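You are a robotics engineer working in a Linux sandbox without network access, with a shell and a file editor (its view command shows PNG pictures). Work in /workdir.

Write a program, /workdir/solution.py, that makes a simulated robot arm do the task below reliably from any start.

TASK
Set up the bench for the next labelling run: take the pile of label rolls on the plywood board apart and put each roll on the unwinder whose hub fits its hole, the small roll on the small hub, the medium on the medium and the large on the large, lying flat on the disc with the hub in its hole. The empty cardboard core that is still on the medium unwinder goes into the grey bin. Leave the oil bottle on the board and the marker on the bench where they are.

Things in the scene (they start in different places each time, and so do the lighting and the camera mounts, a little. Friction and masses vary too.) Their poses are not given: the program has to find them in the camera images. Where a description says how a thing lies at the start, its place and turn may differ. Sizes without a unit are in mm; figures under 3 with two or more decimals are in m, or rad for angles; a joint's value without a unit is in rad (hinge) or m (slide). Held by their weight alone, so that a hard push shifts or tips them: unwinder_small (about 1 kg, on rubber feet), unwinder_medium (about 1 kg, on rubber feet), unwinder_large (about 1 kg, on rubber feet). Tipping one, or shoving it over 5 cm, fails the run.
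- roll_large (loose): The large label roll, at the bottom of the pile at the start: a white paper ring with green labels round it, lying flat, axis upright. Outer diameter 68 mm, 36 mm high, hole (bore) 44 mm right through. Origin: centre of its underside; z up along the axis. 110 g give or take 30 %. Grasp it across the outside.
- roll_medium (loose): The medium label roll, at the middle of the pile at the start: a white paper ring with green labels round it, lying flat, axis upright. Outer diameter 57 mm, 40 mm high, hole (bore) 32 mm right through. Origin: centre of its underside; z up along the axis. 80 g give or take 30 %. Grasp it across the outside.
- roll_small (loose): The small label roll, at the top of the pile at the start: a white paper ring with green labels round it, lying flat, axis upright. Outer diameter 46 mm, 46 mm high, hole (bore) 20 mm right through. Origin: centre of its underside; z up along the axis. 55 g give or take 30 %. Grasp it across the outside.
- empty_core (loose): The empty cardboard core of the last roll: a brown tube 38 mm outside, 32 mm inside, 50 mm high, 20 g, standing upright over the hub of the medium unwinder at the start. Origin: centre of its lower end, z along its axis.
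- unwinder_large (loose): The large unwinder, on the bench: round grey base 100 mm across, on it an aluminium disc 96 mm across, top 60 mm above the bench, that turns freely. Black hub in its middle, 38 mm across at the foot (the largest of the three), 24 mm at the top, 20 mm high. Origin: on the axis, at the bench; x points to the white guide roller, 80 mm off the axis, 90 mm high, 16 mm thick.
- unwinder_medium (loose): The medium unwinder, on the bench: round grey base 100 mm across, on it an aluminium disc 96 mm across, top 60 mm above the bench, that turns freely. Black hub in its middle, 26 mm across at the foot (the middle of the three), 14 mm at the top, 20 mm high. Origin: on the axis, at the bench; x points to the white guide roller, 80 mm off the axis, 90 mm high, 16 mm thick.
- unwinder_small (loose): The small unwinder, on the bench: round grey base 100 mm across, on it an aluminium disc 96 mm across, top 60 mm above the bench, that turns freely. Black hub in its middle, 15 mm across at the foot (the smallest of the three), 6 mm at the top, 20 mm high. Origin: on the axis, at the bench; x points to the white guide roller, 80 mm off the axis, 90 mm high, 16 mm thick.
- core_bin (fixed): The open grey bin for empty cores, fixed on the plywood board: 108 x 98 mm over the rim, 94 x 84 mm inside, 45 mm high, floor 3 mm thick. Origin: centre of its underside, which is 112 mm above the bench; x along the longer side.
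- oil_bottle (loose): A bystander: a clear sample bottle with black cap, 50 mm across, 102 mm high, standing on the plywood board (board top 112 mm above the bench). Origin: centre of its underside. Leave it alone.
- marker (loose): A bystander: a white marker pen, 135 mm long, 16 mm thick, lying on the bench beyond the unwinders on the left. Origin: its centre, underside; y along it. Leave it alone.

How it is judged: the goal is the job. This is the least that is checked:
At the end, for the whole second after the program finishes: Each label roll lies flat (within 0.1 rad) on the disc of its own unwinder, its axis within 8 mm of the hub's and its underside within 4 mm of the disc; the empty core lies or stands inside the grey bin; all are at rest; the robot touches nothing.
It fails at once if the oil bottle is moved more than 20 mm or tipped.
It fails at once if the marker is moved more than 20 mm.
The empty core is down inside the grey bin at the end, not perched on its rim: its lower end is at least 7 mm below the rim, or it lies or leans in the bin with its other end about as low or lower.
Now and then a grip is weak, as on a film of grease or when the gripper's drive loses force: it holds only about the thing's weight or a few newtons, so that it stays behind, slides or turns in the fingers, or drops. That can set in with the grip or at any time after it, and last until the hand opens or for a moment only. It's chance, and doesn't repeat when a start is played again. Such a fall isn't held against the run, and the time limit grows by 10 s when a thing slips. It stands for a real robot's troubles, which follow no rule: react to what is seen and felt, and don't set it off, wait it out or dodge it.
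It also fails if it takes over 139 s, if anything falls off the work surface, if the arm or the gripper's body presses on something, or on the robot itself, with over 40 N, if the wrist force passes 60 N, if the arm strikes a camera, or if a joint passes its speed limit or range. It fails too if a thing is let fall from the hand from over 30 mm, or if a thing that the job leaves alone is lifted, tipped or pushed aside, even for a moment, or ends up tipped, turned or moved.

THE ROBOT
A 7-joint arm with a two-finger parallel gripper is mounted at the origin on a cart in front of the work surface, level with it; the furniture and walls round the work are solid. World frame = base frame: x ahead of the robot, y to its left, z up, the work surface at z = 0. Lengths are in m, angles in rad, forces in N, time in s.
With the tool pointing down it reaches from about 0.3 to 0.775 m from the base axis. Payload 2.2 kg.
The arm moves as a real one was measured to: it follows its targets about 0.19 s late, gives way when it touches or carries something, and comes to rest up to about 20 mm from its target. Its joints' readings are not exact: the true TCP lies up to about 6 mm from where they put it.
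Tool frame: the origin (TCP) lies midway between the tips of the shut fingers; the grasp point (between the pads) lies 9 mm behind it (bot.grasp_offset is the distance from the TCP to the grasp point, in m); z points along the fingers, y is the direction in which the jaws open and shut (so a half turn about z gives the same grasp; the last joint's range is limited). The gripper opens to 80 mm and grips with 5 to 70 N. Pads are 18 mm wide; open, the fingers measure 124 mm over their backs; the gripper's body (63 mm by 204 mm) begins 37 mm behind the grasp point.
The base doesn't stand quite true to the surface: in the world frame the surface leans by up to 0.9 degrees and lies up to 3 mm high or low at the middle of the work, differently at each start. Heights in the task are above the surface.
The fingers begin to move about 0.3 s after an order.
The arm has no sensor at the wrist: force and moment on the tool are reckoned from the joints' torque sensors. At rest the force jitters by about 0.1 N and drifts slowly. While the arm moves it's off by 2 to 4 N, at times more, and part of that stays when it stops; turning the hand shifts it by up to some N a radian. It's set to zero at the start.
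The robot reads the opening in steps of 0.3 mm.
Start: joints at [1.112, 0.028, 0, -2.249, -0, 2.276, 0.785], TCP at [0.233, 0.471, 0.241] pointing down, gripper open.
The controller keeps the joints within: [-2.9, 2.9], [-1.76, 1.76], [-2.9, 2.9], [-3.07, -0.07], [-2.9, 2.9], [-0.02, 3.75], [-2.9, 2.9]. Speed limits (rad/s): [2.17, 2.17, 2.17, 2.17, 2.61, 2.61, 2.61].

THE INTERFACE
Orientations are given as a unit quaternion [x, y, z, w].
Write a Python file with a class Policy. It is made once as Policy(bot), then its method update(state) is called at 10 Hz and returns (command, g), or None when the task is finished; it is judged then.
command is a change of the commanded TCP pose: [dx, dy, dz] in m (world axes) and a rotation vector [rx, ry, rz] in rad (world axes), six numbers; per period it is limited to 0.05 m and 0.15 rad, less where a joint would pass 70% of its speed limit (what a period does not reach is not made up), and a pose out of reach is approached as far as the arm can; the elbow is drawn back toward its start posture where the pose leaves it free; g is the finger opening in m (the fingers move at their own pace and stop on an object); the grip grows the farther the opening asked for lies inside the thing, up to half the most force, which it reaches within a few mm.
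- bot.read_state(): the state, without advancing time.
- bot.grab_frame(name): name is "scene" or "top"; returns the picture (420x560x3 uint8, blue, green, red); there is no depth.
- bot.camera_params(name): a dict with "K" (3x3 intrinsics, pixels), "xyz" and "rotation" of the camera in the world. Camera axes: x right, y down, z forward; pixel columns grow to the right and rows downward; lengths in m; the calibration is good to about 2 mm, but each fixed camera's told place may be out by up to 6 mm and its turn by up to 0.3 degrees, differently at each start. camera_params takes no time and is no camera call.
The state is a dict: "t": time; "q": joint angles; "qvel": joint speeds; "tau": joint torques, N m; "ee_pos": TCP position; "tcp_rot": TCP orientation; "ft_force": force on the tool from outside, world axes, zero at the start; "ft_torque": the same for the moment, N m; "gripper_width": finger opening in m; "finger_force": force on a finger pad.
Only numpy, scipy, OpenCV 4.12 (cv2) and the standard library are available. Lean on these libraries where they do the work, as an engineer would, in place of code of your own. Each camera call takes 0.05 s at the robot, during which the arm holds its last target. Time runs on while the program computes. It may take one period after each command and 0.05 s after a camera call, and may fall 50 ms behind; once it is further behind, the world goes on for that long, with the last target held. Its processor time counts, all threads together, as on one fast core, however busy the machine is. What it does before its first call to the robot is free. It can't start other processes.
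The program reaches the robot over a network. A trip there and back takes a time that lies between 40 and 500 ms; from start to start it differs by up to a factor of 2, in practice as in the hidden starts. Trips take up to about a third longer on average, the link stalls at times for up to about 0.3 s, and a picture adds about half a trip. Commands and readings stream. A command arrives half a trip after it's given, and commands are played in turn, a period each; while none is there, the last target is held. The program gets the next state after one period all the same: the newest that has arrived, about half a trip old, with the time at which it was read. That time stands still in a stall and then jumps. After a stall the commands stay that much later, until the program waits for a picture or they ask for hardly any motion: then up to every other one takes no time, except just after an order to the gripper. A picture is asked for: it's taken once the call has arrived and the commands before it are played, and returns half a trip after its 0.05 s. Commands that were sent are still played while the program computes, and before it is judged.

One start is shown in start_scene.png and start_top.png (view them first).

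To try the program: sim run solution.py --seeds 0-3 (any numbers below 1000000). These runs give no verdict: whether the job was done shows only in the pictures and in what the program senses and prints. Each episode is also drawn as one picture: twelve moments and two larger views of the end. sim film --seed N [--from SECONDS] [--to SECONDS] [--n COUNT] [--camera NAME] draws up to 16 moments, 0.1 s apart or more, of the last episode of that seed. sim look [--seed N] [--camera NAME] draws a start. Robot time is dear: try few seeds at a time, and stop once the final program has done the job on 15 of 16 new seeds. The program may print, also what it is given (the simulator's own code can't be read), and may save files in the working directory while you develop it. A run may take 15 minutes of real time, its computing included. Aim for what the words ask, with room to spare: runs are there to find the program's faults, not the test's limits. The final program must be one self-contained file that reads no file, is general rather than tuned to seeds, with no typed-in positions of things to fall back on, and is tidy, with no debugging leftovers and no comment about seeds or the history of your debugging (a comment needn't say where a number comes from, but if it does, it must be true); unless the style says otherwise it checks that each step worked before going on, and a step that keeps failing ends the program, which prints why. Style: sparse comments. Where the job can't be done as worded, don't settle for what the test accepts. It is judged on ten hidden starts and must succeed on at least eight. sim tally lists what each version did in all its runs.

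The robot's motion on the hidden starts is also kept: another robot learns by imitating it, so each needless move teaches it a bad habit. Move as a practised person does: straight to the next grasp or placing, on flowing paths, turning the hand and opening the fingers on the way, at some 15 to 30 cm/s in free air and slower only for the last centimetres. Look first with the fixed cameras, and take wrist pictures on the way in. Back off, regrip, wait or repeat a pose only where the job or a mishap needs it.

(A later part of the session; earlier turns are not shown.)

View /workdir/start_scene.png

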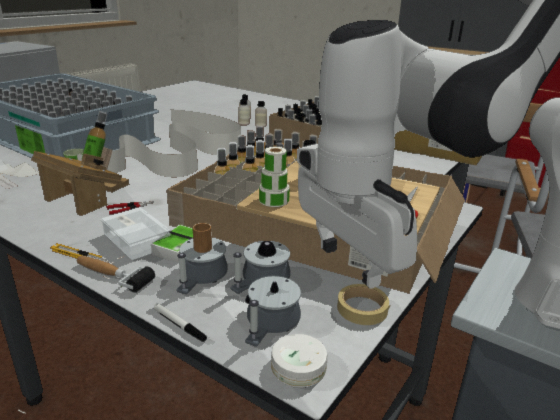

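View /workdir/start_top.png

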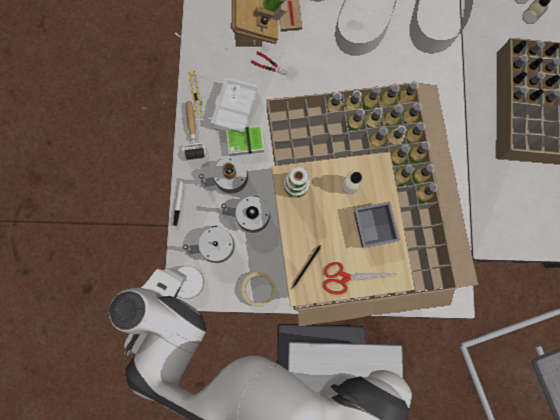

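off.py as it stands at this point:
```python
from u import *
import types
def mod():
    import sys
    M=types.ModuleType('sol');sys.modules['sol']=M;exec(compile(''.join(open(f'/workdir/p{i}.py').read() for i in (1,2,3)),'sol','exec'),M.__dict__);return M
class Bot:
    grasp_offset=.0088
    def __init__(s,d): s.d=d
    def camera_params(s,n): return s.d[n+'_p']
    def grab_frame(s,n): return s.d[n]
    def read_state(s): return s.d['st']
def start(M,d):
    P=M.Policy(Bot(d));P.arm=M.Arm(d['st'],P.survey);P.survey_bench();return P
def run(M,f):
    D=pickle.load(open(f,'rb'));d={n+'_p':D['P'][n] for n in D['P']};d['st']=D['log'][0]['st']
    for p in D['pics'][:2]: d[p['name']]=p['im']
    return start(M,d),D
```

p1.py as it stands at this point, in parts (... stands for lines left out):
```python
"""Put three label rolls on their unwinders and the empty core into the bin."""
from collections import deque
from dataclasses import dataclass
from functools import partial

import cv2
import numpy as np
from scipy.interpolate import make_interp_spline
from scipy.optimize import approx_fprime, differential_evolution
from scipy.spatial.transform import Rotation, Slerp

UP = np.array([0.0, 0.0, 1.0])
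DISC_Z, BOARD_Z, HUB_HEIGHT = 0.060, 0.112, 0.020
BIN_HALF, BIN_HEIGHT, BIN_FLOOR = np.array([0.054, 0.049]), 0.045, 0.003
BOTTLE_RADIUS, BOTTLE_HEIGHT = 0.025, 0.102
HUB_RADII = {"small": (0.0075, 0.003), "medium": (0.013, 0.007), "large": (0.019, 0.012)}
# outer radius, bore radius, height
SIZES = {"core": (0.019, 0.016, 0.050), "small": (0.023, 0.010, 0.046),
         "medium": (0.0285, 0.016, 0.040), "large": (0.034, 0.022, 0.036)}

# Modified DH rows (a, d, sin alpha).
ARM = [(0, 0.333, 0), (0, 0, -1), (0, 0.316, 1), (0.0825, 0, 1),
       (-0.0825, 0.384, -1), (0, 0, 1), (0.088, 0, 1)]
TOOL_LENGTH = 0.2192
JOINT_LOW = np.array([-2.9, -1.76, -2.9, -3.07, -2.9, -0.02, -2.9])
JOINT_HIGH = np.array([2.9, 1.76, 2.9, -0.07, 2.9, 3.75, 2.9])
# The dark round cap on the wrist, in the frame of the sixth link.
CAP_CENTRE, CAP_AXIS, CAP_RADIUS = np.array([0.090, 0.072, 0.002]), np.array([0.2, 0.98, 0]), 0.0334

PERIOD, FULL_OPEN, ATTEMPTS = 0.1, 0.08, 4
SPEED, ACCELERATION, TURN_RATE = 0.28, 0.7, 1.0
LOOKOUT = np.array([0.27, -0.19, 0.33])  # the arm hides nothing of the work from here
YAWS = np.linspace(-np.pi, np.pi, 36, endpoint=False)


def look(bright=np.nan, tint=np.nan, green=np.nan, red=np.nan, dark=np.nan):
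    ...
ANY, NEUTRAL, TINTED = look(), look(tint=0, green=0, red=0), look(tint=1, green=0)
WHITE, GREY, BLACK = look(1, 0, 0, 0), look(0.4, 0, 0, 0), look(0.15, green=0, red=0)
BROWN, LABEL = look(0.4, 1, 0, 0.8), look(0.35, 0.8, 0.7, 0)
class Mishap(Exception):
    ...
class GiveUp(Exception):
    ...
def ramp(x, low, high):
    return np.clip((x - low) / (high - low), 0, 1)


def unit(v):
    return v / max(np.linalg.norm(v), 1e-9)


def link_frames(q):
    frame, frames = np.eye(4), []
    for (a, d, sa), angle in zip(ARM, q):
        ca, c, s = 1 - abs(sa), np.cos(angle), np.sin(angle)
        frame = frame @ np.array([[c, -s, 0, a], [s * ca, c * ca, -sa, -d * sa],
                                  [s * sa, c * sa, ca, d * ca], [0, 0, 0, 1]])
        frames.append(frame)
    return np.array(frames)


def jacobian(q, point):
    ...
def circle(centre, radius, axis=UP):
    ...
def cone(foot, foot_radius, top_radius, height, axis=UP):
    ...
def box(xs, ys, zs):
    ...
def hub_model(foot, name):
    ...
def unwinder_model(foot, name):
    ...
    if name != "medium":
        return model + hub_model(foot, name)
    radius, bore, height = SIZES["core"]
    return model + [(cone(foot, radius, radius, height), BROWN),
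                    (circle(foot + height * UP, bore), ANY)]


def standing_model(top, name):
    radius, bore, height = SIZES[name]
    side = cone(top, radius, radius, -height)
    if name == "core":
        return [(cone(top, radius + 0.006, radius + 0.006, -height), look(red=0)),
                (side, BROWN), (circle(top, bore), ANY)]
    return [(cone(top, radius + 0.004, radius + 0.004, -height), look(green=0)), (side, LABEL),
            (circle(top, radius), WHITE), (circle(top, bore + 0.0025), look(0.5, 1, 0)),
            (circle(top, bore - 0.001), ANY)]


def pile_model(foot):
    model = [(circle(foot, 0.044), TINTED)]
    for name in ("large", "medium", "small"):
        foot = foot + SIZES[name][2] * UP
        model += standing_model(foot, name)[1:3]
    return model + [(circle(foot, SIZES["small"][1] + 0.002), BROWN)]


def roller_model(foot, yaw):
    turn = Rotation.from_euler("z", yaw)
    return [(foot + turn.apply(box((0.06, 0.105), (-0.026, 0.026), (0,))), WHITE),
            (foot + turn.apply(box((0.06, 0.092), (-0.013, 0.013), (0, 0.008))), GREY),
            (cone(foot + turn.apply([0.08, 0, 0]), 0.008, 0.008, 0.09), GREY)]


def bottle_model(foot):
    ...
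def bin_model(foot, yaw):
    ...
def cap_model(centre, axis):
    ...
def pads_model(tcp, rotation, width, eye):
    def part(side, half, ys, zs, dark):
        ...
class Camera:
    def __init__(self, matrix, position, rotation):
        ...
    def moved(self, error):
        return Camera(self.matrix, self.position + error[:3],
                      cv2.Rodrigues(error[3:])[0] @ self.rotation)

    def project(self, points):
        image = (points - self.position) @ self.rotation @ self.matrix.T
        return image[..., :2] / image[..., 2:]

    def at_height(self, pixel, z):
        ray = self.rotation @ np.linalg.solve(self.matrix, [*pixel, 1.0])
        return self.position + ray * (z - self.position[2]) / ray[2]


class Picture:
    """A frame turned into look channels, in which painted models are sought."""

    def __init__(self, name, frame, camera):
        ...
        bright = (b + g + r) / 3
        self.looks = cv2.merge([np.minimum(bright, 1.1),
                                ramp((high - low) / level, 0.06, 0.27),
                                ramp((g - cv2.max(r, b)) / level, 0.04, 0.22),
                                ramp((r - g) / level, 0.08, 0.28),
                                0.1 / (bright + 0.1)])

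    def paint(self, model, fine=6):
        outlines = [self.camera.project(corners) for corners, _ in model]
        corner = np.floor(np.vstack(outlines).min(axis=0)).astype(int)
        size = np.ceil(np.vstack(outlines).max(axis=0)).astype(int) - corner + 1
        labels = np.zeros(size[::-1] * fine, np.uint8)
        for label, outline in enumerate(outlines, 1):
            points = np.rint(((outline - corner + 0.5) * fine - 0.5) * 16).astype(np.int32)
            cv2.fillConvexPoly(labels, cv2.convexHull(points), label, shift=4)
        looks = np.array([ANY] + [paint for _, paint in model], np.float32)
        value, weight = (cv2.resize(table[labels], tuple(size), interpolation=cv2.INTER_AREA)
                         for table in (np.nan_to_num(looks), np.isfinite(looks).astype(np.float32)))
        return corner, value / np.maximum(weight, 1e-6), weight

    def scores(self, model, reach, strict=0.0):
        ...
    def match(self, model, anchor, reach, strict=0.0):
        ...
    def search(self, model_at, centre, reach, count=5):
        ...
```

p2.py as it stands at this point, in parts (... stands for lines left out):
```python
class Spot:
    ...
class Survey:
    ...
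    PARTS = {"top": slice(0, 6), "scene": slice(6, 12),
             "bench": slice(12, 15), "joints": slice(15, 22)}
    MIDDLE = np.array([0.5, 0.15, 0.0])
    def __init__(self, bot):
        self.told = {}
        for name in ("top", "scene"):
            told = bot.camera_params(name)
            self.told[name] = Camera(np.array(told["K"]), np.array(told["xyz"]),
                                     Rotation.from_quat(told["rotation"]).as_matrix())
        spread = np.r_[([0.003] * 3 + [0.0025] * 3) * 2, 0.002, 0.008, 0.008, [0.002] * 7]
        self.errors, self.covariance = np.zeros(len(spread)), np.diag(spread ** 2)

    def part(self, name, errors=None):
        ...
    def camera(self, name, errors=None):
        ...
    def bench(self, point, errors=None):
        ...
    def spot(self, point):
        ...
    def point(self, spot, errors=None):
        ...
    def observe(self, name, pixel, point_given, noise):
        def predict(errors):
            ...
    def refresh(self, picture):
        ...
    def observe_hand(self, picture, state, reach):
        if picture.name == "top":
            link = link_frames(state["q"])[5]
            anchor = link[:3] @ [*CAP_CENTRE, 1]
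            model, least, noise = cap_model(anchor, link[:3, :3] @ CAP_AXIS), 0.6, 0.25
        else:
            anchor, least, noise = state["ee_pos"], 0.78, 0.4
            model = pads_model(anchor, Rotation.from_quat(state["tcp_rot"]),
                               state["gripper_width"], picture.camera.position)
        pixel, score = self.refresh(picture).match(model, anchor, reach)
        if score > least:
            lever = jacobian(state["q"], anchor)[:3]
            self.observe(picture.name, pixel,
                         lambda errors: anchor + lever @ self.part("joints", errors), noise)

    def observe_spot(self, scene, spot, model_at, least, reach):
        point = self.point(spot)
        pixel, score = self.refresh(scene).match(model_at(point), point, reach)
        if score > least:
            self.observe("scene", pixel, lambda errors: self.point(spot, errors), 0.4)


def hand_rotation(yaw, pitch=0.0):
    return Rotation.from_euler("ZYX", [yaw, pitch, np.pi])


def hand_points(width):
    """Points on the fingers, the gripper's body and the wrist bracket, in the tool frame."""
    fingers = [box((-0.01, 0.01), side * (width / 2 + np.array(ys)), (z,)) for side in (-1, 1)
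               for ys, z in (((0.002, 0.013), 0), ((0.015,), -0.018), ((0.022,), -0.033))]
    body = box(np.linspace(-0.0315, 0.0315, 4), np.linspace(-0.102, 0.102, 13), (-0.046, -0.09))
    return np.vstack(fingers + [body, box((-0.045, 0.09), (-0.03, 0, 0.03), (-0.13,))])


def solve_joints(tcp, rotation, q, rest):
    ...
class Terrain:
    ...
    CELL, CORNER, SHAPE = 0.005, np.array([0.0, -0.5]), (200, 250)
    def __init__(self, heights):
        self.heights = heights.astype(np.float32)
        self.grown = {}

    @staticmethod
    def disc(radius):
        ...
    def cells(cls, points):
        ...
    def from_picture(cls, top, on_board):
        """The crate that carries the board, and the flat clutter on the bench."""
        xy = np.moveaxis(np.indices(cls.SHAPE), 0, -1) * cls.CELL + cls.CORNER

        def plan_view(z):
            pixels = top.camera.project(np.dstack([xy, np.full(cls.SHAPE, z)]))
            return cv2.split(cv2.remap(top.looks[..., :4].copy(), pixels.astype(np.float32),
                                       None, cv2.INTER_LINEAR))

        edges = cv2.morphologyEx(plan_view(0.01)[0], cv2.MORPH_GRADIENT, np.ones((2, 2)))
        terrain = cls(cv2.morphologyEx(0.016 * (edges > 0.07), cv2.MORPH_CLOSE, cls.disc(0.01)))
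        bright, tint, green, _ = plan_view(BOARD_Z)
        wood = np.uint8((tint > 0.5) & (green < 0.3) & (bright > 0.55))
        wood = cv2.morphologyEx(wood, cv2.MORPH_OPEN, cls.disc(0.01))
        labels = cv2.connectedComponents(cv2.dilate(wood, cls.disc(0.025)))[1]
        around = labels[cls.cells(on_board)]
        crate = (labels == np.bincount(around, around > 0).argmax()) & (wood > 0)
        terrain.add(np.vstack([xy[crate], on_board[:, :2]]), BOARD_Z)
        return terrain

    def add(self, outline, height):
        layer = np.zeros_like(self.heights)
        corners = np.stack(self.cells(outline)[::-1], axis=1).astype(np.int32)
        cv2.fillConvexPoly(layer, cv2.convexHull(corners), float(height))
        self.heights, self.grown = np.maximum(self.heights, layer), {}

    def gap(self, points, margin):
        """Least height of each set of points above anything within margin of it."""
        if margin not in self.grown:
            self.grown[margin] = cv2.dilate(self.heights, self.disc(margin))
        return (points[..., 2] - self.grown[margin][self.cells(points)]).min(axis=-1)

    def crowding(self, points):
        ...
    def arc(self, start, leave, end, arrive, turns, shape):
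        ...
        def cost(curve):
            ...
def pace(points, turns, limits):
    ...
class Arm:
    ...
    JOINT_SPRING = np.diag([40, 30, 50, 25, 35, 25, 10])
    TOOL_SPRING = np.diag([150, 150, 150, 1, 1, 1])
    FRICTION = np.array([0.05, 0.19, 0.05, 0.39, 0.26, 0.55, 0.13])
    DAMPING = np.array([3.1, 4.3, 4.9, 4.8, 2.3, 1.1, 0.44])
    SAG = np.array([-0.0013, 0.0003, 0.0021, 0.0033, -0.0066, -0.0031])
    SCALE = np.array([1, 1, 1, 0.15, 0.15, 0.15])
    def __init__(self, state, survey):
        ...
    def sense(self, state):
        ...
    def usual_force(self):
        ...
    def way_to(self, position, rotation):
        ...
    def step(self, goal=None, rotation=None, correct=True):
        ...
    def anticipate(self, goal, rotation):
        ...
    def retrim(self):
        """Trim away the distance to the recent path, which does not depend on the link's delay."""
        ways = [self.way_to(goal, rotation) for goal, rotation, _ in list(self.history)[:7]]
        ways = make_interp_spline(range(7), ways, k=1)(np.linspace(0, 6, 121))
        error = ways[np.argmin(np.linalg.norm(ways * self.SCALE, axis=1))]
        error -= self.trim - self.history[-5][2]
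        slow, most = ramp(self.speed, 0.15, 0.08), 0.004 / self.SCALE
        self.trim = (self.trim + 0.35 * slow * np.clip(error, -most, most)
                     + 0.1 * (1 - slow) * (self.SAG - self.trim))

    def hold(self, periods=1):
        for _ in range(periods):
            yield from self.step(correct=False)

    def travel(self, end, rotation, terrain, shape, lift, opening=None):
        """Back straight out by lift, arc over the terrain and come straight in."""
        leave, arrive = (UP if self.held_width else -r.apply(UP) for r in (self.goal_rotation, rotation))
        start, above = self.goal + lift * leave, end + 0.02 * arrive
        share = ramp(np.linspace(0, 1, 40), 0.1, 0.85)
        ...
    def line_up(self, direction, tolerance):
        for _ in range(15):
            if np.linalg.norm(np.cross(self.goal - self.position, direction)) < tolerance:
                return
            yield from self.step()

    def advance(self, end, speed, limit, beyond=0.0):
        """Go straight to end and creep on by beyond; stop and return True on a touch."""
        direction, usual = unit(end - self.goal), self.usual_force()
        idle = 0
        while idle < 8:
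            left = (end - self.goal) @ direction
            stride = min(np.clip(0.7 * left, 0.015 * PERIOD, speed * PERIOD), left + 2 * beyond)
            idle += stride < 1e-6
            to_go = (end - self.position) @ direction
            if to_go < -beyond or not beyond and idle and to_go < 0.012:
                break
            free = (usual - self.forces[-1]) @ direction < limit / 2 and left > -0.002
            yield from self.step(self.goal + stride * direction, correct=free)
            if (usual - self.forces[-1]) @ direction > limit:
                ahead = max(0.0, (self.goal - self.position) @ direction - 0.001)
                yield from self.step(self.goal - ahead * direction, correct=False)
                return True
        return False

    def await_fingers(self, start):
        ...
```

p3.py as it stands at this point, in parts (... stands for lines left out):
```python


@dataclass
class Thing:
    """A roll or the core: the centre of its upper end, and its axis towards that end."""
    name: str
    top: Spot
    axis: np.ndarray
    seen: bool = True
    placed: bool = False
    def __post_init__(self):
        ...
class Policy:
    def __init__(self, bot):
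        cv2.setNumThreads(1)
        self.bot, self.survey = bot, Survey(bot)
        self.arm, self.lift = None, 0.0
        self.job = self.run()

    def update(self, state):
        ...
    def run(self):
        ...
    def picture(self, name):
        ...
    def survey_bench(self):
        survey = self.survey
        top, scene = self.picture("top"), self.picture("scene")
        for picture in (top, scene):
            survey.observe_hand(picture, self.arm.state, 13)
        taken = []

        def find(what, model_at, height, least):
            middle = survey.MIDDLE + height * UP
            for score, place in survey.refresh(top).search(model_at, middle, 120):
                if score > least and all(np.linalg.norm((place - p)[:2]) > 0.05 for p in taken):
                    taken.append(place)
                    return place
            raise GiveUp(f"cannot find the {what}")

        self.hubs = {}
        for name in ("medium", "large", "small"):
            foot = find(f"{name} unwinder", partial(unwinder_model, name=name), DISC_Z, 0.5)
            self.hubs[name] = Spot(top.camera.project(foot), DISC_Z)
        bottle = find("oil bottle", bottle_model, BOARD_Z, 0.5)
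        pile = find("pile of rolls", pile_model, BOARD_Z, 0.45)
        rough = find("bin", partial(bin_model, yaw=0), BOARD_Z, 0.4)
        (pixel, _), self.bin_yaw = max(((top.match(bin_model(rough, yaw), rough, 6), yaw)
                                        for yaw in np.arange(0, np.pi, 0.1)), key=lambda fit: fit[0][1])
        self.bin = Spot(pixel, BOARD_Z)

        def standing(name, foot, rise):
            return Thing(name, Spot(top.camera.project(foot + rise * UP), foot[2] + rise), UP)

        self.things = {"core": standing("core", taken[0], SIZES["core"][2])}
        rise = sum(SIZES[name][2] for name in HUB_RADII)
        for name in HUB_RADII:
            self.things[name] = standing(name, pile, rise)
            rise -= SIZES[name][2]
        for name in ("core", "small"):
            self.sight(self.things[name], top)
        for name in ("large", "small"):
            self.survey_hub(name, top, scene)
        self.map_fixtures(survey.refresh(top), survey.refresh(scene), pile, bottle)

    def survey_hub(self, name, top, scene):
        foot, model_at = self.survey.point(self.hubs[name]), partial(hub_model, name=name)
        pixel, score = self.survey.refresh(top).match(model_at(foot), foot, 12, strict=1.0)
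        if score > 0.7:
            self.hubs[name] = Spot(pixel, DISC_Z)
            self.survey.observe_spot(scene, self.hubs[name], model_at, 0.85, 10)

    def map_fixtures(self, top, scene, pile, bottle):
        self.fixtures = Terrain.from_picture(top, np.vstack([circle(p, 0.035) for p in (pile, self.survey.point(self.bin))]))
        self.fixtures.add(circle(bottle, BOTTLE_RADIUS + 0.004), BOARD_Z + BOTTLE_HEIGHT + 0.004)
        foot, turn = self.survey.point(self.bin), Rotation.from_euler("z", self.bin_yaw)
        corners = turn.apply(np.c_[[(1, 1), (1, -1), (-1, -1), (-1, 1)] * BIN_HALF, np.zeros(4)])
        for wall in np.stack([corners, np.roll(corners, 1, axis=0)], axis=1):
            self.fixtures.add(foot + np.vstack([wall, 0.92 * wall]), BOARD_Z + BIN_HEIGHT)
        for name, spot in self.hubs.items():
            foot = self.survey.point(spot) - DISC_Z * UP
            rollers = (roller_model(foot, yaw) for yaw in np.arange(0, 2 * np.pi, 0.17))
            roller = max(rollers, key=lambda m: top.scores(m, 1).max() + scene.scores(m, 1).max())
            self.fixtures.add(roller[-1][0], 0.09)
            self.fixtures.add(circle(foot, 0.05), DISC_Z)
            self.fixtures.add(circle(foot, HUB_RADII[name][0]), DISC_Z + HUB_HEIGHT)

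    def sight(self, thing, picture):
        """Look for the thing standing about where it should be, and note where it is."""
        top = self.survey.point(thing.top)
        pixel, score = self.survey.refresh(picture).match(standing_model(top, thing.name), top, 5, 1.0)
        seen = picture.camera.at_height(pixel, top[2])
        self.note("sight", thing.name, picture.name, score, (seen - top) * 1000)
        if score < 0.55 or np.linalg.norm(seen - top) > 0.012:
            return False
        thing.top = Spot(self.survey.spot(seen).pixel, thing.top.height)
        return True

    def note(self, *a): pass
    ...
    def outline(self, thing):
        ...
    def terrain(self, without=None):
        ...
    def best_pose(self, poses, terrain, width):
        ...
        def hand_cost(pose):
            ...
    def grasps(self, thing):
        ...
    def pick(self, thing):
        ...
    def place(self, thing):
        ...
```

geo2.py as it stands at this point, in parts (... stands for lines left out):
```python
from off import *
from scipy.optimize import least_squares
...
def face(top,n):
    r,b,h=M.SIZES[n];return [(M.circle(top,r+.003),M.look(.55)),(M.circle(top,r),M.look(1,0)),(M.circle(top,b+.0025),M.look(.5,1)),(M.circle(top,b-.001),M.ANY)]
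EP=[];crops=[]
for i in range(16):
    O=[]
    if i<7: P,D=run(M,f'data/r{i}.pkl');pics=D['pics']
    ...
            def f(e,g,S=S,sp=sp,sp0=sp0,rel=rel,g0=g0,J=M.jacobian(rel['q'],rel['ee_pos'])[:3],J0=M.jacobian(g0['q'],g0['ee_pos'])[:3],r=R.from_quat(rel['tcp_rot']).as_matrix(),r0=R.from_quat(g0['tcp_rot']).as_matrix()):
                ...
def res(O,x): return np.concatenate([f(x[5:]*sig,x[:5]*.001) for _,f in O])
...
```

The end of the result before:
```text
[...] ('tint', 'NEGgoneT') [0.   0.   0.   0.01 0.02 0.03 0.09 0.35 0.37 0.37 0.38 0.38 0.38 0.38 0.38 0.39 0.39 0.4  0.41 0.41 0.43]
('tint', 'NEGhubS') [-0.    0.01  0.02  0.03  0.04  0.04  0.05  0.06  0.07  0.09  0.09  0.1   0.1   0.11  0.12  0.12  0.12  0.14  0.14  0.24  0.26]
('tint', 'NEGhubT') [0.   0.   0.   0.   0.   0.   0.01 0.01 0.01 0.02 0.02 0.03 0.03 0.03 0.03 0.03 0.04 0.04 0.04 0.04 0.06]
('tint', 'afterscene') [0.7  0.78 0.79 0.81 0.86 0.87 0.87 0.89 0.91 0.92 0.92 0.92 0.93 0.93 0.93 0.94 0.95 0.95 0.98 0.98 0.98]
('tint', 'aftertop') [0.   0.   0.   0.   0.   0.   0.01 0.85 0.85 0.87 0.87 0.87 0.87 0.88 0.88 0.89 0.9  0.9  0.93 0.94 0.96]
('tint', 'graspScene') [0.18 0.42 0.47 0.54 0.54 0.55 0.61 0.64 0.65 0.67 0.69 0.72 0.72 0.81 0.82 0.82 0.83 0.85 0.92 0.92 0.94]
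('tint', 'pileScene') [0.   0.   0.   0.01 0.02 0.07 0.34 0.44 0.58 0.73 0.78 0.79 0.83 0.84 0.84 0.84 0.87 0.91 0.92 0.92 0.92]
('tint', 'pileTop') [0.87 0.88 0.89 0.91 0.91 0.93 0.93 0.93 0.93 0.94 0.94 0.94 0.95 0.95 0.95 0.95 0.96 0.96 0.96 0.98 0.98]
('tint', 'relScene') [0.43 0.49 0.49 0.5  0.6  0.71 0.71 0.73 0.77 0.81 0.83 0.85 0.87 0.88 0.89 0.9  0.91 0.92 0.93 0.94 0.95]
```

```bash
cd /workdir; python3 - <<'E'
s=open('p1.py').read()
a=s.index("def standing_model");b=s.index("def roller_model")
s=s[:a]+'''def standing_model(top, name):
    """A roll's upper face, or the core on its unwinder."""
    radius, bore, height = SIZES[name]
    if name == "core":
        return [(circle(top - height * UP, 0.036), look(tint=0, red=0)),
                (cone(top, radius, radius, -height), look(tint=1, red=0.7)),
                (circle(top, bore - 0.001), ANY)]
    return [(circle(top, radius - 0.001), look(tint=0, green=0)),
            (circle(top, bore + CARD), TINTED), (circle(top, bore - 0.001), ANY)]


def pile_model(foot):
    model = [(circle(foot, 0.044), TINTED)]
    for name in reversed(ROLLS):
        radius, bore, height = SIZES[name]
        model += [(cone(foot, radius, radius, height), LABEL),
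                  (circle(foot + height * UP, radius), WHITE)]
        foot = foot + height * UP
    return model + [(circle(foot, bore + CARD), BROWN)]


'''+s[b:]
s=s.replace("# outer radius",'ROLLS = ("small", "medium", "large")\nCARD = 0.0028  # wall of the cardboard tube inside a roll\n# outer radius')
s=s.replace("CAP_CENTRE, CAP_AXIS, CAP_RADIUS = np.array([0.090, 0.072, 0.002]), np.array([0.2, 0.98, 0]), 0.0334","CAP_CENTRE, CAP_AXIS = np.array([0.0895, 0.0715, 0.002]), np.array([0.2, 0.98, 0])\nCAP_RADIUS = 0.0334")
s=s.replace('''def link_frames''','''def wrap(angle, period):
    return (angle + period / 2) % period - period / 2


def link_frames''')
s=s.replace('''    def at_height(self, pixel, z):
        ray = self.rotation @ np.linalg.solve(self.matrix, [*pixel, 1.0])
        return self.position + ray * (z - self.position[2]) / ray[2]
''','''    def at_height(self, pixel, z):
        ray = self.rotation @ np.linalg.solve(self.matrix, [*pixel, 1.0])
        return self.position + ray * (z - self.position[2]) / ray[2]
''')
s=s.replace('''    def paint(self''','''    def covered_by(self, outlines, margin):
        mask = np.zeros(self.looks.shape[:2], np.uint8)
        for outline in outlines:
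            cv2.fillConvexPoly(mask, cv2.convexHull(np.int32(self.camera.project(outline) + 0.5)), 1)
        return cv2.dilate(mask, np.ones((2 * margin + 1,) * 2))

    def evidence(self, before, vacated):
        """Per pixel, the case for a label, white paper and cardboard that were not there before."""
        gaps = before.covered_by(vacated, 3)
        old = cv2.merge([cv2.inpaint(np.uint8(200 * channel), gaps, 3, cv2.INPAINT_NS)
                         for channel in cv2.split(before.looks)[:4]]) / np.float32(200)
        bright, tint, green, red, _ = cv2.split(self.looks)
        new = ramp(np.abs(self.looks[..., :4] - old) @ np.float32([2, 1, 1, 0.5]), 0.25, 0.7)
        wood_red = np.median(red[(tint > 0.7) & (bright > 0.65)])
        card = tint * ramp(red - np.maximum(cv2.blur(old[..., 3], (3, 3)), wood_red), 0.08, 0.3)
        paper = new * (1 - tint) * ramp(bright, 0.15, 0.35)
        return cv2.merge([new * green + 0.35 * paper - 0.5 * tint * (1 - green) - 0.2,
                          paper * ramp(bright, 0.3, 1.0) - 0.7 * tint - 0.1,
                          1.3 * new * card + 0.15 * new * tint - 0.7 * green - 0.35])

    def paint(self''')
open('p1.py','w').write(s)

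s=open('p2.py').read()
s=s.replace("    MIDDLE =","    USUAL_JOINT_ERRORS = np.array([0, 0.001, 0, -0.0025, 0.0045, -0.0075, 0])\n    MIDDLE =")
s=s.replace("[0.002] * 7]","[0.003] * 7]").replace("np.diag(spread ** 2)\n",'np.diag(spread ** 2)\n        self.errors[self.PARTS["joints"]] = self.USUAL_JOINT_ERRORS\n')
s=s.replace("model_at, least, reach):","model_at, reach):").replace('''        if score > least:
            self.observe("scene", pixel, lambda errors: self.point(spot, errors), 0.4)
''','''        if score > 0.8:
            self.observe("scene", pixel, lambda errors: self.point(spot, errors), 0.4)
        return score > 0.8
''')
s=s.replace('''        self.grown = {}

''','''        self.grown, self.wood = {}, None

''',1)
s=s.replace('''on_board[:, :2]]), BOARD_Z)
''','''on_board[:, :2]]), BOARD_Z)
        terrain.wood = crate
''')
s=s.replace('''    def gap(self''','''    def roomiest(self, allowed):
        free = np.uint8(allowed & (self.heights < BOARD_Z + 0.005))
        cell = cv2.minMaxLoc(cv2.distanceTransform(free, cv2.DIST_L2, 5))[3][::-1]
        return np.r_[self.CORNER + self.CELL * np.array(cell), BOARD_Z]

    def gap(self''')
s=s.replace('''def pace(''','''def surface_samples(name):
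    """Points on a tube round its centre, with their normals, areas, materials and bore flags."""
    radius, bore, height = SIZES[name]
    levels, rings = (np.arange(5) - 2) / 5 * height, []
    rings += [(radius, z, 1, 0, height / 5, 2 if name == "core" else 0) for z in levels]
    rings += [(bore, z, -1, 0, height / 5, 2) for z in levels]
    for end in (-1, 1):
        rings.append((bore + CARD / 2, end * height / 2, 0, end, CARD, 2))
        band = (radius - bore - CARD) / 2
        rings += [(radius - k * band, end * height / 2, 0, end, band, 1) for k in (0.5, 1.5)]
    r, z, out, up, breadth, material = np.repeat(rings, 20, axis=0).T
    angle = np.arange(len(r)) * 2 * np.pi / 20.4
    radial = np.c_[np.cos(angle), np.sin(angle), 0 * angle]
    return (r[:, None] * radial + np.outer(z, UP), out[:, None] * radial + np.outer(up, UP),
            r * breadth, material.astype(int), out < 0)


def find_tube(name, views, terrain):
    """(score, centre, axis) of the resting pose that best explains the (camera, evidence) views."""
    radius, bore, height = SIZES[name]
    points, normals, areas, materials, in_bore = surface_samples(name)
    ground = cv2.erode(terrain.heights * (terrain.heights > 0.03), Terrain.disc(0.005))

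    def poses(x):
        tilt = np.clip(x[4], 0, np.pi / 2)
        turns = Rotation.from_euler("ZY", np.c_[x[3], tilt]).as_matrix()
        centres = np.c_[x[0], x[1], 0 * x[0]]
        body = centres[:, None] + points @ turns.transpose(0, 2, 1)
        rest = (ground[Terrain.cells(body)] - body[..., 2])[:, ~in_bore].max(axis=1) + x[2]
        return centres + np.outer(rest, UP), turns, body + rest[:, None, None] * UP, tilt

    def cost(x):
        centres, turns, body, tilt = poses(x)
        total = 4 * np.maximum(x[2] - 0.004, 0) + 0.04 * np.sin(2 * tilt)
        for camera, evidence in views:
            eye = np.einsum("ni,nij->nj", camera.position - centres, turns)
            eye /= np.linalg.norm(eye, axis=1, keepdims=True)
            facing, steep = eye @ normals.T, eye[:, 2:]
            depth = height / 2 - np.sign(steep) * points[:, 2]
            hidden = in_bore & (depth * (1 - steep ** 2) > 2 * bore * facing * np.abs(steep))
            weight = np.maximum(facing, 0) * areas * ~hidden
            seen = cv2.remap(evidence, np.float32(camera.project(body)), None, cv2.INTER_LINEAR)
            total -= np.average(seen[:, np.arange(len(points)), materials], axis=1, weights=weight)
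        return total

    camera, evidence = views[0]
    clues = np.maximum(evidence, 0) @ np.float32([0, 0, 1] if name == "core" else [1, 0.2, 1])
    clues, fits = cv2.GaussianBlur(clues, (0, 0), 6), []
    for _ in range(3):
        peak = cv2.minMaxLoc(clues)[3]
        cv2.circle(clues, peak, 18, 0, -1)
        ray = [camera.at_height(peak, z) for z in np.arange(0.26, 0.02, -0.005)]
        x, y, _ = next((p for p in ray if p[2] < ground[Terrain.cells(p)] + 0.03), ray[-1])
        bounds = [(x - 0.03, x + 0.03), (y - 0.03, y + 0.03), (-0.008, 0.035), (-4, 4), (-0.4, 2.0)]
        fits.append(differential_evolution(cost, bounds, strategy="currenttobest1bin", popsize=16,
                                           maxiter=60, mutation=(0.4, 0.8), recombination=0.9, rng=0,
                                           polish=False, vectorized=True, updating="deferred"))
        if fits[-1].fun < -0.6:
            break
    best = min(fits, key=lambda fit: fit.fun)
    centres, turns, _, _ = poses(best.x[:, None])
    return -best.fun, centres[0], turns[0, :, 2]


def pace(''')
s=s.replace('''        self.trim = (self.trim + 0.35 * slow * np.clip(error, -most, most)
                     + 0.1 * (1 - slow) * (self.SAG - self.trim))''','''        self.trim = (self.trim + 0.35 * slow * np.clip(error, -most, most)
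                     + 0.1 * (1 - slow) * np.clip(self.SAG - self.trim, -most, most))''')
s=s.replace('''    def hold(self, periods=1):
        for _ in range(periods):
            yield from self.step(correct=False)
''','''    def hold(self):
        yield from self.step(correct=False)
''')
s=s.replace('''        for _ in range(15):
            if np.linalg.norm(np.cross(self.goal - self.position, direction)) < tolerance:
                return
            yield from self.step()
''','''        for _ in range(30):
            if np.linalg.norm(np.cross(self.goal - self.position, direction)) < tolerance:
                return
            yield from self.step()
        raise Mishap("the hand did not get to its place")
''')
s=s.replace("free = (usual - self.forces[-1]) @ direction < limit / 2 and left > -0.002","free = (usual - self.forces[-1]) @ direction < limit / 2 and left > -0.002")
open('p2.py','w').write(s)

s=open('p3.py').read()
a=s.index("    # Seeing");b=s.index("    def sight(")
seeing=s[a:b]
seeing=seeing.replace("for name in HUB_RADII","for name in ROLLS").replace("model_at, 0.85, 10)","model_at, 10)")
seeing=seeing.replace('''        self.map_fixtures(survey''','''        self.first_pictures = top, scene
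        self.first_outlines = [self.outline(thing) for thing in self.things.values()]
        self.map_fixtures(survey''')
seeing=seeing.replace('''            self.sight(self.things[name], top)
''','''            self.sight(self.things[name], top)
        self.things["core"].seen = True
''')
seeing=seeing.replace('''        self.fixtures = Terrain.from_picture(top, np.vstack([circle(p, 0.035) for p in (pile, self.survey.point(self.bin))]))
        self.fixtures.add(circle(bottle, BOTTLE_RADIUS + 0.004), BOARD_Z + BOTTLE_HEIGHT + 0.004)
        foot, turn = self.survey.point(self.bin), Rotation.from_euler("z", self.bin_yaw)
''','''        foot, turn = self.survey.point(self.bin), Rotation.from_euler("z", self.bin_yaw)
        self.fixtures = Terrain.from_picture(top, np.vstack([circle(pile, 0.05), circle(foot, 0.05)]))
        self.fixtures.add(circle(bottle, BOTTLE_RADIUS + 0.004), BOARD_Z + BOTTLE_HEIGHT + 0.004)
''')
open('p3.py','w').write('''

@dataclass
class Thing:
    """A roll or the core: the centre of its upper end, and its axis towards that end."""
    name: str
    top: Spot
    axis: np.ndarray
    seen: bool = False
    placed: bool = False
    mishaps: int = 0

    def __post_init__(self):
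        self.radius, _, self.height = SIZES[self.name]

    def count(self, mishap):
        print(f"{self.name}: {mishap}")
        self.mishaps += 1
        if self.mishaps >= ATTEMPTS:
            raise GiveUp(f"{self.name} failed {ATTEMPTS} times, last because {mishap}")


@dataclass
class HandPose:
    tcp: np.ndarray
    rotation: Rotation
    opening: float
    cost: float


@dataclass
class Grasp(HandPose):
    span: float
    set_pitch: float  # pitch of the hand at which the thing is set down
    direct: bool  # False if the thing has to be put on the board and grasped anew


class Policy:
    def __init__(self, bot):
        cv2.setNumThreads(1)
        self.bot, self.survey = bot, Survey(bot)
        self.arm, self.lift = None, 0.0
        self.job = self.run()

    def update(self, state):
        if self.arm is None:
            self.arm = Arm(state, self.survey)
        self.arm.sense(state)
        try:
            return next(self.job, None)
        except GiveUp as reason:
            print(f"Stopped: {reason}.")
            return None

    def run(self):
        self.survey_bench()
        things = self.things.values()
        while not all(thing.placed and thing.seen for thing in things):
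            thing = min(things, key=lambda t: (t.placed, t.placed and t.seen))
            try:
                if self.arm.held_width:
                    yield from self.place(thing)
                elif thing.seen:
                    yield from self.pick(thing)
                else:
                    yield from self.look_for(thing)
            except Mishap as mishap:
                thing.count(mishap)
                if self.arm.held_width:
                    self.grasp.direct = False
                else:
                    thing.seen, self.arm.opening = False, max(self.arm.opening, self.grasp.opening)
                    yield from self.arm.await_fingers(self.arm.width)
        print("Done: each roll is on its unwinder and the core is in the bin.")

'''+seeing+'''    def sight(self, thing, *pictures):
        """Check that the thing stands about where it should, and note exactly where."""
        survey = self.survey
        for picture in map(survey.refresh, pictures):
            if thing.placed and thing.name == "core":
                thing.seen = picture.name == "top" and self.core_in_bin(picture)
            elif picture.name == "top" or self.board_surveyed or thing.top.height < BOARD_Z:
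                top = self.seat(thing) + thing.height * UP if thing.placed else survey.point(thing.top)
                pixel, score = picture.match(standing_model(top, thing.name), top, 5, strict=1.0)
                found = picture.camera.at_height(pixel, top[2])
                thing.seen = score > 0.68 and np.linalg.norm(found - top) < (0.006 if thing.placed else 0.01)
                self.note("sight", thing.name, picture.name, score, (found - top) * 1000)
                if thing.seen:
                    thing.top, thing.axis = Spot(survey.spot(found).pixel, thing.top.height), UP
            if thing.seen:
                return

    def core_in_bin(self, top):
        x, y = BIN_HALF - 0.009
        inside = Rotation.from_euler("z", self.bin_yaw).apply(box((-x, x), (-y, y), (BIN_HEIGHT,)))
        _, tint, green, red, _ = top.looks[top.covered_by([self.survey.point(self.bin) + inside], 0) > 0].T
        self.note("bin", np.sum((tint > 0.7) & (green < 0.2) & (red > 0.2)))
        return np.sum((tint > 0.7) & (green < 0.2) & (red > 0.2)) > 35

    def look_for(self, thing):
        """Back off and look; if that does not settle it, move the arm out of the cameras' way."""
        arm = self.arm
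        if self.lift:
            yield from self.travel(arm.goal - arm.goal_rotation.apply(UP) * (self.lift + 0.045),
                                   arm.goal_rotation)
        if not thing.placed:
            self.sight(thing, self.picture("scene"))
        else:
            pictures = self.picture("top"), self.picture("scene")
            for other in self.things.values():
                if other.placed and (other.name != "core" or not other.seen):
                    self.sight(other, *pictures)
        if not thing.seen:
            pose = self.best_pose([HandPose(LOOKOUT, hand_rotation(yaw), arm.opening, 0) for yaw in YAWS])
            yield from self.travel(pose.tcp, pose.rotation)
            self.find_everything()

    def find_everything(self):
        survey, top = self.survey, self.picture("top")
        for _ in range(8):
            before, scene, top = top, self.picture("scene"), self.picture("top")
            if np.sum(np.abs(top.looks - before.looks)[..., 1:3].max(axis=2) > 0.6) < 8:
                break
        pictures, lost, standing = (top, scene), [], []
        for thing in self.things.values():
            thing.seen = False
            self.sight(thing, *(pictures if thing.placed else [top]))
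            place = survey.point(thing.top)
            buried = any(np.linalg.norm(foot - place) < 0.03 for foot in standing)
            if thing.seen or buried:
                standing.append(place - thing.height * UP)
            else:
                lost.append(thing)
        for name in ROLLS:
            if not self.things[name].placed:
                self.survey_hub(name, top, scene)
        while lost:
            thing = lost.pop(0)
            self.locate(thing, pictures, lost)
            foot = self.outline(thing).min(axis=0)[2] * UP + self.centre(thing) * [1, 1, 0]
            for other in list(lost):
                if np.linalg.norm(foot - survey.point(other.top)) < 0.03:
                    lost.remove(other)
                    foot = survey.point(other.top) - other.height * UP

    def locate(self, thing, pictures, lost):
        """Find a thing that may lie anywhere and any way up."""
        known = [self.outline(other) for other in self.things.values()
                 if other is not thing and other not in lost]
        views = [(picture.camera, picture.evidence(self.survey.refresh(first), self.first_outlines)
                  * (1 - picture.covered_by(known, 1))[..., None])
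                 for picture, first in zip(map(self.survey.refresh, pictures), self.first_pictures)]
        score, centre, axis = find_tube(thing.name, views, self.terrain(thing))
        self.note("locate", thing.name, score, centre, axis)
        if score < 0.15:
            raise GiveUp(f"{thing.name} is nowhere to be seen")
        thing.top, thing.axis = self.survey.spot(centre + thing.height / 2 * axis), axis
        miss, was_placed = centre - self.seat(thing), thing.placed
        if thing.name == "core":
            across = Rotation.from_euler("z", -self.bin_yaw).apply(miss)[:2]
            thing.placed = np.all(np.abs(across) < BIN_HALF - 0.015) and miss[2] < 0.036
        else:
            thing.placed = axis[2] > 0.99 and np.linalg.norm(miss - thing.height / 2 * UP) < 0.006
        thing.seen = True
        if was_placed and not thing.placed:
            thing.count("it is not in its place")

    # Planning

    def centre(self, thing):
        return self.survey.point(thing.top) - thing.height / 2 * thing.axis

    def outline(self, thing):
        return cone(self.survey.point(thing.top), thing.radius, thing.radius, -thing.height, thing.axis)

    def seat(self, thing):
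        if thing.name == "core":
            return self.survey.point(self.bin) + BIN_FLOOR * UP
        return self.survey.point(self.hubs[thing.name])

    def terrain(self, without=None):
        terrain = Terrain(self.fixtures.heights)
        for thing in self.things.values():
            if thing is not without:
                outline = self.outline(thing)
                terrain.add(outline, outline[:, 2].max())
        return terrain

    def best_pose(self, poses, thing=None):
        """The reachable pose with most room, least turning and the jaws side-on to the camera."""
        arm, terrain, eye = self.arm, self.terrain(thing), self.survey.camera("scene").position

        def hand_cost(pose):
            end_on = pose.rotation.apply([0, 1, 0]) @ unit(eye - pose.tcp)
            turn = (pose.rotation * arm.goal_rotation.inv()).magnitude()
            room = terrain.crowding(pose.tcp + pose.rotation.apply(hand_points(pose.opening)))
            return pose.cost + room + 0.4 * turn + 0.8 * end_on ** 2

        costs = [hand_cost(pose) for pose in poses]
        best, least = None, 45
        for i in np.argsort(costs):
            if costs[i] >= least:
                break
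            q = solve_joints(poses[i].tcp, poses[i].rotation, arm.state["q"], arm.rest)
            if q is not None:
                cost = costs[i] + terrain.crowding(cone(link_frames(q)[5, :3, 3], 0.11, 0.06, -0.07))
                if cost < least:
                    best, least = poses[i], cost
        if best is None:
            raise GiveUp("the hand has no room or reach for the next step")
        self.note("pose", best.tcp, best.rotation.as_euler("ZYX")[:2], least, [terrain.gap(best.tcp + best.rotation.apply(hand_points(best.opening)), m) for m in (0.0, .01, .02)])
        return best

    def grasps(self, thing):
        centre, core = self.centre(thing), thing.name == "core"
        tilt, heading = np.arccos(min(thing.axis[2], 1)), np.arctan2(thing.axis[1], thing.axis[0])

        def grasp(yaw, pitch, lean, back, cost, by_ends=False):
            rotation, span = hand_rotation(yaw, pitch), thing.height if by_ends else 2 * thing.radius
            rights_it = not by_ends and not core and abs(wrap(pitch - lean, np.pi)) < 1.0
            set_pitch = wrap(pitch - lean, np.pi if rights_it else np.pi / 2)
            cost += 3 * abs(set_pitch) + (0 if rights_it or core else 12)
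            return Grasp(centre + back + rotation.apply(UP) * self.bot.grasp_offset, rotation,
                         min(FULL_OPEN, span + 0.026), cost, span, set_pitch, rights_it or core)

        if tilt < 0.15:
            depths = ((min(0.36 * thing.height, 0.016), 0), (0.005, 3))
            pitches = (0,) if centre[2] > DISC_Z else (0, -0.4, 0.4)
            return [grasp(yaw, pitch, 0, (thing.height / 2 - depth) * UP, cost)
                    for yaw in YAWS for pitch in pitches for depth, cost in depths]
        pitches, back = (0, -0.3, 0.3, -0.6, 0.6, -0.8, 0.8), 0.004 * UP
        options = [grasp(yaw, pitch, lean, back, abs(pitch))
                   for yaw, lean in ((heading, tilt), (heading + np.pi, -tilt)) for pitch in pitches]
        if tilt > 1.4 and not core:
            back = (thing.radius - 0.007) * UP
            options += [grasp(heading + side * np.pi / 2, pitch, pitch, back, 1 + abs(pitch), True)
                        for side in (-1, 1) for pitch in pitches]
        return options

    # Handling

    def travel(self, end, rotation, opening=None, carrying=None):
        shape = hand_points(opening or self.arm.width)
        if carrying:
            shape = np.vstack([shape, self.load])
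        lift, self.lift = self.lift, 0.0
        yield from self.arm.travel(end, rotation, self.terrain(carrying), shape, lift, opening)

    def work_fingers(self, opening):
        """Order the fingers and use the pause for a picture from each camera."""
        self.arm.opening = opening
        yield from self.arm.hold()
        top = self.picture("top")
        self.survey.observe_hand(top, self.bot.read_state(), 6)
        return top, self.picture("scene")

    def review(self, top, scene):
        """Confirm what has been placed, and measure the uppermost roll that has not."""
        for thing in self.things.values():
            if thing.placed and not thing.seen:
                self.sight(thing, scene, top)
            elif not thing.placed and thing.name != "core":
                if not thing.seen:
                    self.sight(thing, top, scene)
                if thing.seen and not self.board_surveyed and not thing.mishaps:
                    model_at = partial(standing_model, name=thing.name)
                    self.board_surveyed = self.survey.observe_spot(scene, thing.top, model_at, 5)
                return

    def pick(self, thing):
        arm = self.arm
        grasp = self.grasp = self.best_pose(self.grasps(thing), thing)
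        inward = grasp.rotation.apply(UP)
        depth = ((grasp.tcp - self.outline(thing)) @ inward).max() + 0.004
        yield from self.travel(grasp.tcp - depth * inward, grasp.rotation, grasp.opening)
        self.lift = depth
        yield from arm.line_up(inward, 0.4 * (grasp.opening - grasp.span) - 0.002)
        if (yield from arm.advance(grasp.tcp, 0.06, 8)):
            raise Mishap("the fingers landed on something")
        yield from arm.line_up(inward, 0.0035)
        self.review(*(yield from self.work_fingers(grasp.span - 0.012)))
        yield from arm.await_fingers(grasp.opening)
        self.note("grip", arm.width, arm.state["finger_force"], (arm.position - grasp.tcp) * 1000)
        if abs(arm.width - grasp.span) > 0.005:
            raise Mishap("the fingers did not close on it")
        arm.held_width = grasp.span
        centre, to_tool = self.centre(thing), arm.rotation.inv()
        self.in_hand = to_tool.apply(centre - arm.position) * [1, 0, 1]
        self.load = self.in_hand + to_tool.apply(self.outline(thing)[::2] - centre)
        self.lift = HUB_HEIGHT + 0.008 if centre[2] < BOARD_Z else 0.012

    def place(self, thing):
        arm, grasp, core = self.arm, self.grasp, thing.name == "core"
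        seat = self.seat(thing) if grasp.direct else self.terrain(thing).roomiest(self.fixtures.wood)
        onto_hub = grasp.direct and not core
        hang = hand_rotation(0, grasp.set_pitch).apply(self.load - self.in_hand)[:, 2].max()
        opening = min(FULL_OPEN, grasp.span + 0.016)
        rotations = [hand_rotation(yaw, grasp.set_pitch) for yaw in YAWS]
        pose = self.best_pose([HandPose(seat + hang * UP - r.apply(self.in_hand), r, opening, 0)
                               for r in rotations], thing)
        mouth = HUB_HEIGHT + 0.005 if onto_hub else 0.035
        yield from self.travel(pose.tcp + mouth * UP, pose.rotation, carrying=thing)
        self.lift = 0.03
        yield from arm.line_up(UP, 0.0035 if onto_hub else 0.012)
        touched = yield from arm.advance(pose.tcp, 0.04 if onto_hub else 0.06, 4, beyond=0.006)
        short = arm.position[2] - pose.tcp[2]
        self.note("placed", touched, (arm.position - pose.tcp) * 1000, self.in_hand * 1000)
        if onto_hub and short > 0.009:
            yield from self.work_onto_hub(thing, pose.tcp)

        arm.held_width = None
        top, scene = yield from self.work_fingers(opening)
        thing.top = self.survey.spot(seat + thing.height * UP)
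        thing.axis, thing.placed, thing.seen = UP, grasp.direct, False
        if core:
            self.survey_hub("medium", top, scene)
        self.review(top, scene)
        yield from arm.await_fingers(grasp.span)
        if not grasp.direct:
            thing.count("it had to be put down for a new grasp")
        elif onto_hub and not thing.seen and not (touched and short < 0.005):
            yield from self.look_for(thing)

    def work_onto_hub(self, thing, tcp):
        """After an early touch: the roll has slid down in the fingers, or it is caught on the hub."""
        arm, seated = self.arm, self.seat(thing) + thing.height * UP
        for _ in range(2):
            scene, short = self.picture("scene"), arm.position[2] - tcp[2]
            pixel, score = scene.match(standing_model(seated, thing.name), seated, 16, strict=1.0)
            self.note("early", score, scene.camera.at_height(pixel, seated[2]) - seated, short)
            if score > 0.55:
                if np.linalg.norm(scene.camera.at_height(pixel, seated[2]) - seated) < 0.012:
                    return
                miss = scene.camera.at_height(pixel, seated[2] + short) - seated
                tcp = tcp - np.clip(miss, -0.009, 0.009) * [1, 1, 0]
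            yield from arm.advance(tcp + (short + 0.008) * UP, 0.04, 12)
            yield from arm.line_up(UP, 0.0025)
            yield from arm.advance(tcp, 0.03, 5, beyond=0.004)
            if arm.position[2] - tcp[2] < 0.011:
                return
        raise Mishap("it does not go onto the hub")
''')
s=open('p3.py').read()
s=s.replace("@dataclass\nclass Thing","@dataclass(eq=False)\nclass Thing").replace("self.arm, self.lift = None, 0.0","self.arm, self.lift, self.board_surveyed = None, 0.0, False")
open('p3.py','w').write(s)
s=open('p2.py').read().replace("def hand_points","@cache\ndef hand_points");open('p2.py','w').write(s)
s=open('p1.py').read().replace("import partial","import cache, partial").replace("0.1, 0.08, 4","0.1, 0.08, 5");open('p1.py','w').write(s)
s=open('off.py').read().replace(";return M",";M.Policy.note=lambda s,*a:None;return M");open('off.py','w').write(s)
E
cat > tplan.py <<'E'
from off import *
M=mod()
for i in range(16):
    N=[];M.Policy.note=lambda s,*a:N.append(a)
    P=start(M,load(i));o=['%.2f'%a[3] for a in N];N.clear()
    for t in P.things.values():
        g=P.best_pose(P.grasps(t),t);P.arm.goal_rotation=g.rotation;d=g.tcp-P.centre(t)
        p=P.best_pose([M.HandPose(P.seat(t)+t.height/2*M.UP+d,M.hand_rotation(y),min(.08,g.span+.016),0) for y in M.YAWS],t);P.arm.goal_rotation=p.rotation
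        t.top=P.survey.spot(P.seat(t)+t.height*M.UP)
    print(i,*o,*['%5.1f(%.0f|%d,%d,%d)'%(a[2][0],a[3],*np.array(a[4])*1000) for a in N])
E
python3 tplan.py; cat > tfind.py <<'E'
from off import *
import time
M=mod();np.set_printoptions(precision=2)
for i in range(7):
    P,D=run(M,f'data/r{i}.pkl');S=P.survey;S.errors=D['pics'][-1]['err'];PP=[M.Picture(p['name'],p['im'],S.camera(p['name'])) for p in D['pics']]
    for n in('core','small','medium'): t=P.things[n];t.top=S.spot(P.seat(t)+t.height*M.UP)
    for n in('core','small','medium','large'):
        t=P.things[n];c=P.centre(t);N=[];P.note=lambda *a:N.append(a);t0=time.process_time();top=t.top
        try:P.locate(t,(PP[15],PP[14]) if n in('small','medium') else (PP[12],PP[13]),[])
        except M.GiveUp: pass
        a=N[-1];print(i,n,'%.2f'%a[2],(a[3]-c)*1000,a[4],t.placed,'%.1fs'%(time.process_time()-t0));t.top=top;t.axis=M.UP
E
python3 tfind.py
```

```text
0 0.86 0.89   2.1(0|26,26,26)   1.9(4|28,-16,-16)   1.9(0|37,21,21)   1.9(0|22,22,22)   2.4(0|41,8,8)   2.4(0|18,18,18)   0.7(3|14,14,-12)   1.7(1|15,15,15)
1 0.89 0.91   1.6(0|26,26,26)   2.3(4|17,-15,-15)   2.3(0|61,21,21)   2.3(0|23,23,23)   2.3(0|53,16,16)   2.1(0|11,11,11)   2.1(0|14,14,14)   2.1(0|16,16,14)
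2 0.82 0.87   1.6(0|24,24,24)   2.1(5|28,-16,-16)   1.9(0|37,21,21)   1.9(0|20,20,20)   1.4(1|52,16,16)   1.9(0|16,16,16)   1.4(1|14,14,14)   1.7(0|14,14,14)
3 0.74 0.92   1.9(1|25,25,5)   0.7(5|27,-17,-17)   1.9(1|67,21,21)   1.9(0|20,20,20)   1.9(0|52,16,16)   1.9(0|17,17,11)   1.9(0|14,14,14)   1.7(0|12,12,12)
4 0.84 0.94   1.6(0|27,27,27)   1.6(4|16,-16,-16)   1.7(0|67,21,21)   1.7(0|24,24,24)   1.9(0|53,16,16)   1.9(0|15,15,15)   1.9(0|15,15,15)   1.9(0|14,14,14)
5 0.78 0.86   1.6(0|26,26,26)   2.3(4|28,-16,-16)   2.3(0|67,21,21)   2.3(0|22,22,22)   2.3(0|53,16,16)   2.3(0|18,18,18)   2.3(0|14,14,14)   1.7(0|15,15,15)
6 0.79 0.95   1.6(0|27,27,21)   1.0(4|16,-16,-16)   1.7(0|67,21,21)   1.9(0|22,22,16)   1.9(0|53,16,16)   1.9(0|18,18,12)   1.9(0|15,15,15)   1.9(0|16,16,16)
7 0.72 0.84   1.6(0|27,27,27)   1.7(4|16,-16,-16)   1.7(0|67,21,21)   2.1(0|23,23,17)   2.1(0|53,16,16)   2.1(0|19,19,19)   2.1(0|15,15,15)   2.1(0|15,15,15)
8 0.83 0.93   1.6(0|26,26,26)   0.9(3|28,1,-16)   1.7(0|67,21,21)   1.9(0|22,22,22)   2.1(0|53,16,16)   2.1(0|18,18,18)   1.9(1|14,14,14)   1.7(0|15,15,15)
9 0.86 0.92   2.1(0|24,24,24)   1.0(6|27,-17,-32)   1.7(0|67,21,21)   1.9(0|19,19,19)   1.9(0|52,16,16)   2.3(0|16,16,16)   2.1(0|13,13,13)   2.1(0|14,14,14)
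10 0.74 0.96   1.9(1|27,27,7)   0.9(4|17,-15,-15)   1.7(0|61,21,21)   1.9(0|23,23,23)   1.9(0|53,16,16)   1.9(0|19,19,19)   1.4(0|15,15,15)   1.7(1|16,16,-3)
11 0.85 0.93   1.9(1|24,24,4)   2.1(4|15,-17,-17)   2.1(0|61,21,21)   2.1(0|19,19,19)   2.1(0|52,16,16)   2.1(0|15,9,9)   2.1(0|13,13,13)   2.4(0|12,12,12)
12 0.74 0.88   1.6(0|27,27,27)   2.1(4|16,-16,-16)   2.1(0|67,21,21)   2.1(0|24,24,24)   2.3(0|53,16,16)   2.1(0|18,15,15)   2.3(1|15,15,15)   2.3(0|15,15,15)
13 0.67 0.97   1.7(0|26,26,26)   2.1(4|16,-16,-16)   2.1(0|67,21,21)   2.1(0|21,21,21)   2.1(0|53,16,16)   2.1(0|18,18,18)   2.1(0|14,14,14)   1.9(0|15,15,15)
14 0.79 0.93   1.9(1|25,25,5)   2.1(4|16,-16,-16)   2.1(0|37,21,21)   1.7(0|20,20,14)   1.0(1|53,16,8)   1.9(0|16,16,16)   1.0(3|14,14,-30)   1.7(0|13,13,13)
15 0.66 0.93   2.1(1|25,25,5)   2.1(4|16,-16,-31)   2.1(0|67,21,21)   2.1(0|21,21,21)   2.1(0|52,16,16)   2.1(0|17,17,17)   2.1(0|14,14,14)   1.6(0|14,14,14)
0 core 1.10 [-345.9   639.65 -119.76] [-0.93 -0.35  0.  ] False 0.1s
0 small -0.38 [-491.47  239.71  -67.02] [ 0. -0.  1.] False 0.2s
0 medium -0.28 [-409.74  201.37  -54.59] [-0.04  0.3   0.95] False 0.5s
0 large -0.20 [-406.67  528.08  -97.77] [-0.01  0.5   0.87] False 0.6s
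1 core 1.10 [-323.89  450.82 -126.27] [-0.92 -0.4   0.  ] False 0.1s
1 small -0.38 [-415.54  193.22  -60.1 ] [ 0. -0.  1.] False 0.2s
1 medium -0.28 [-497.7   276.3   -50.63] [-0.02  0.3   0.95] False 0.5s
1 large -0.20 [-333.55  644.33  -95.13] [0.01 0.49 0.87] False 0.6s
2 core 1.10 [-402.1   416.81 -125.46] [0.98 0.21 0.  ] False 0.1s
2 small -0.33 [-305.41  -71.85  -26.78] [0.04 0.35 0.93] False 0.2s
2 medium -0.28 [-422.74  198.33  -55.66] [-0.03  0.29  0.96] False 0.4s
2 large -0.21 [-458.41  634.3   -91.23] [ 0.62 -0.59  0.52] False 0.6s
3 core 1.10 [-307.74  533.03 -120.4 ] [0.98 0.22 0.  ] False 0.1s
3 small -0.34 [-439.58 -106.42  -19.41] [0.06 0.39 0.92] False 0.4s
3 medium -0.20 [-560.71  -57.82  -15.39] [-0.08  0.81  0.58] False 0.4s
3 large -0.10 [-493.04  103.28  -80.52] [-0.08  0.82  0.57] False 0.7s
4 core 1.10 [-359.13  646.57 -127.86] [0.95 0.32 0.  ] False 0.1s
4 small -0.38 [-281.02  200.33  -59.65] [0.01 0.08 1.  ] False 0.2s
4 medium -0.28 [-354.49  224.02  -54.46] [-0.01  0.31  0.95] False 0.3s
4 large -0.20 [-352.22  454.02 -101.92] [0.02 0.49 0.87] False 0.6s
5 core 1.10 [-316.87  427.5  -123.43] [0.97 0.25 0.  ] False 0.1s
5 small -0.38 [-513.59  166.59  -64.75] [ 0. -0.  1.] False 0.2s
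5 medium -0.28 [-293.68  196.32  -53.32] [-0.02  0.31  0.95] False 0.3s
5 large -0.06 [-466.43  413.87  -90.24] [ 0.79 -0.2   0.59] False 0.6s
6 core 1.10 [-350.04  643.02 -121.59] [0.97 0.26 0.  ] False 0.1s
6 small -0.38 [-537.21  255.72  -58.99] [ 0. -0.  1.] False 0.2s
6 medium -0.28 [-261.35  302.95  -57.56] [0.   0.3  0.95] False 0.3s
6 large -0.20 [-393.79  452.46 -100.71] [-0.03  0.49  0.87] False 0.7s
```

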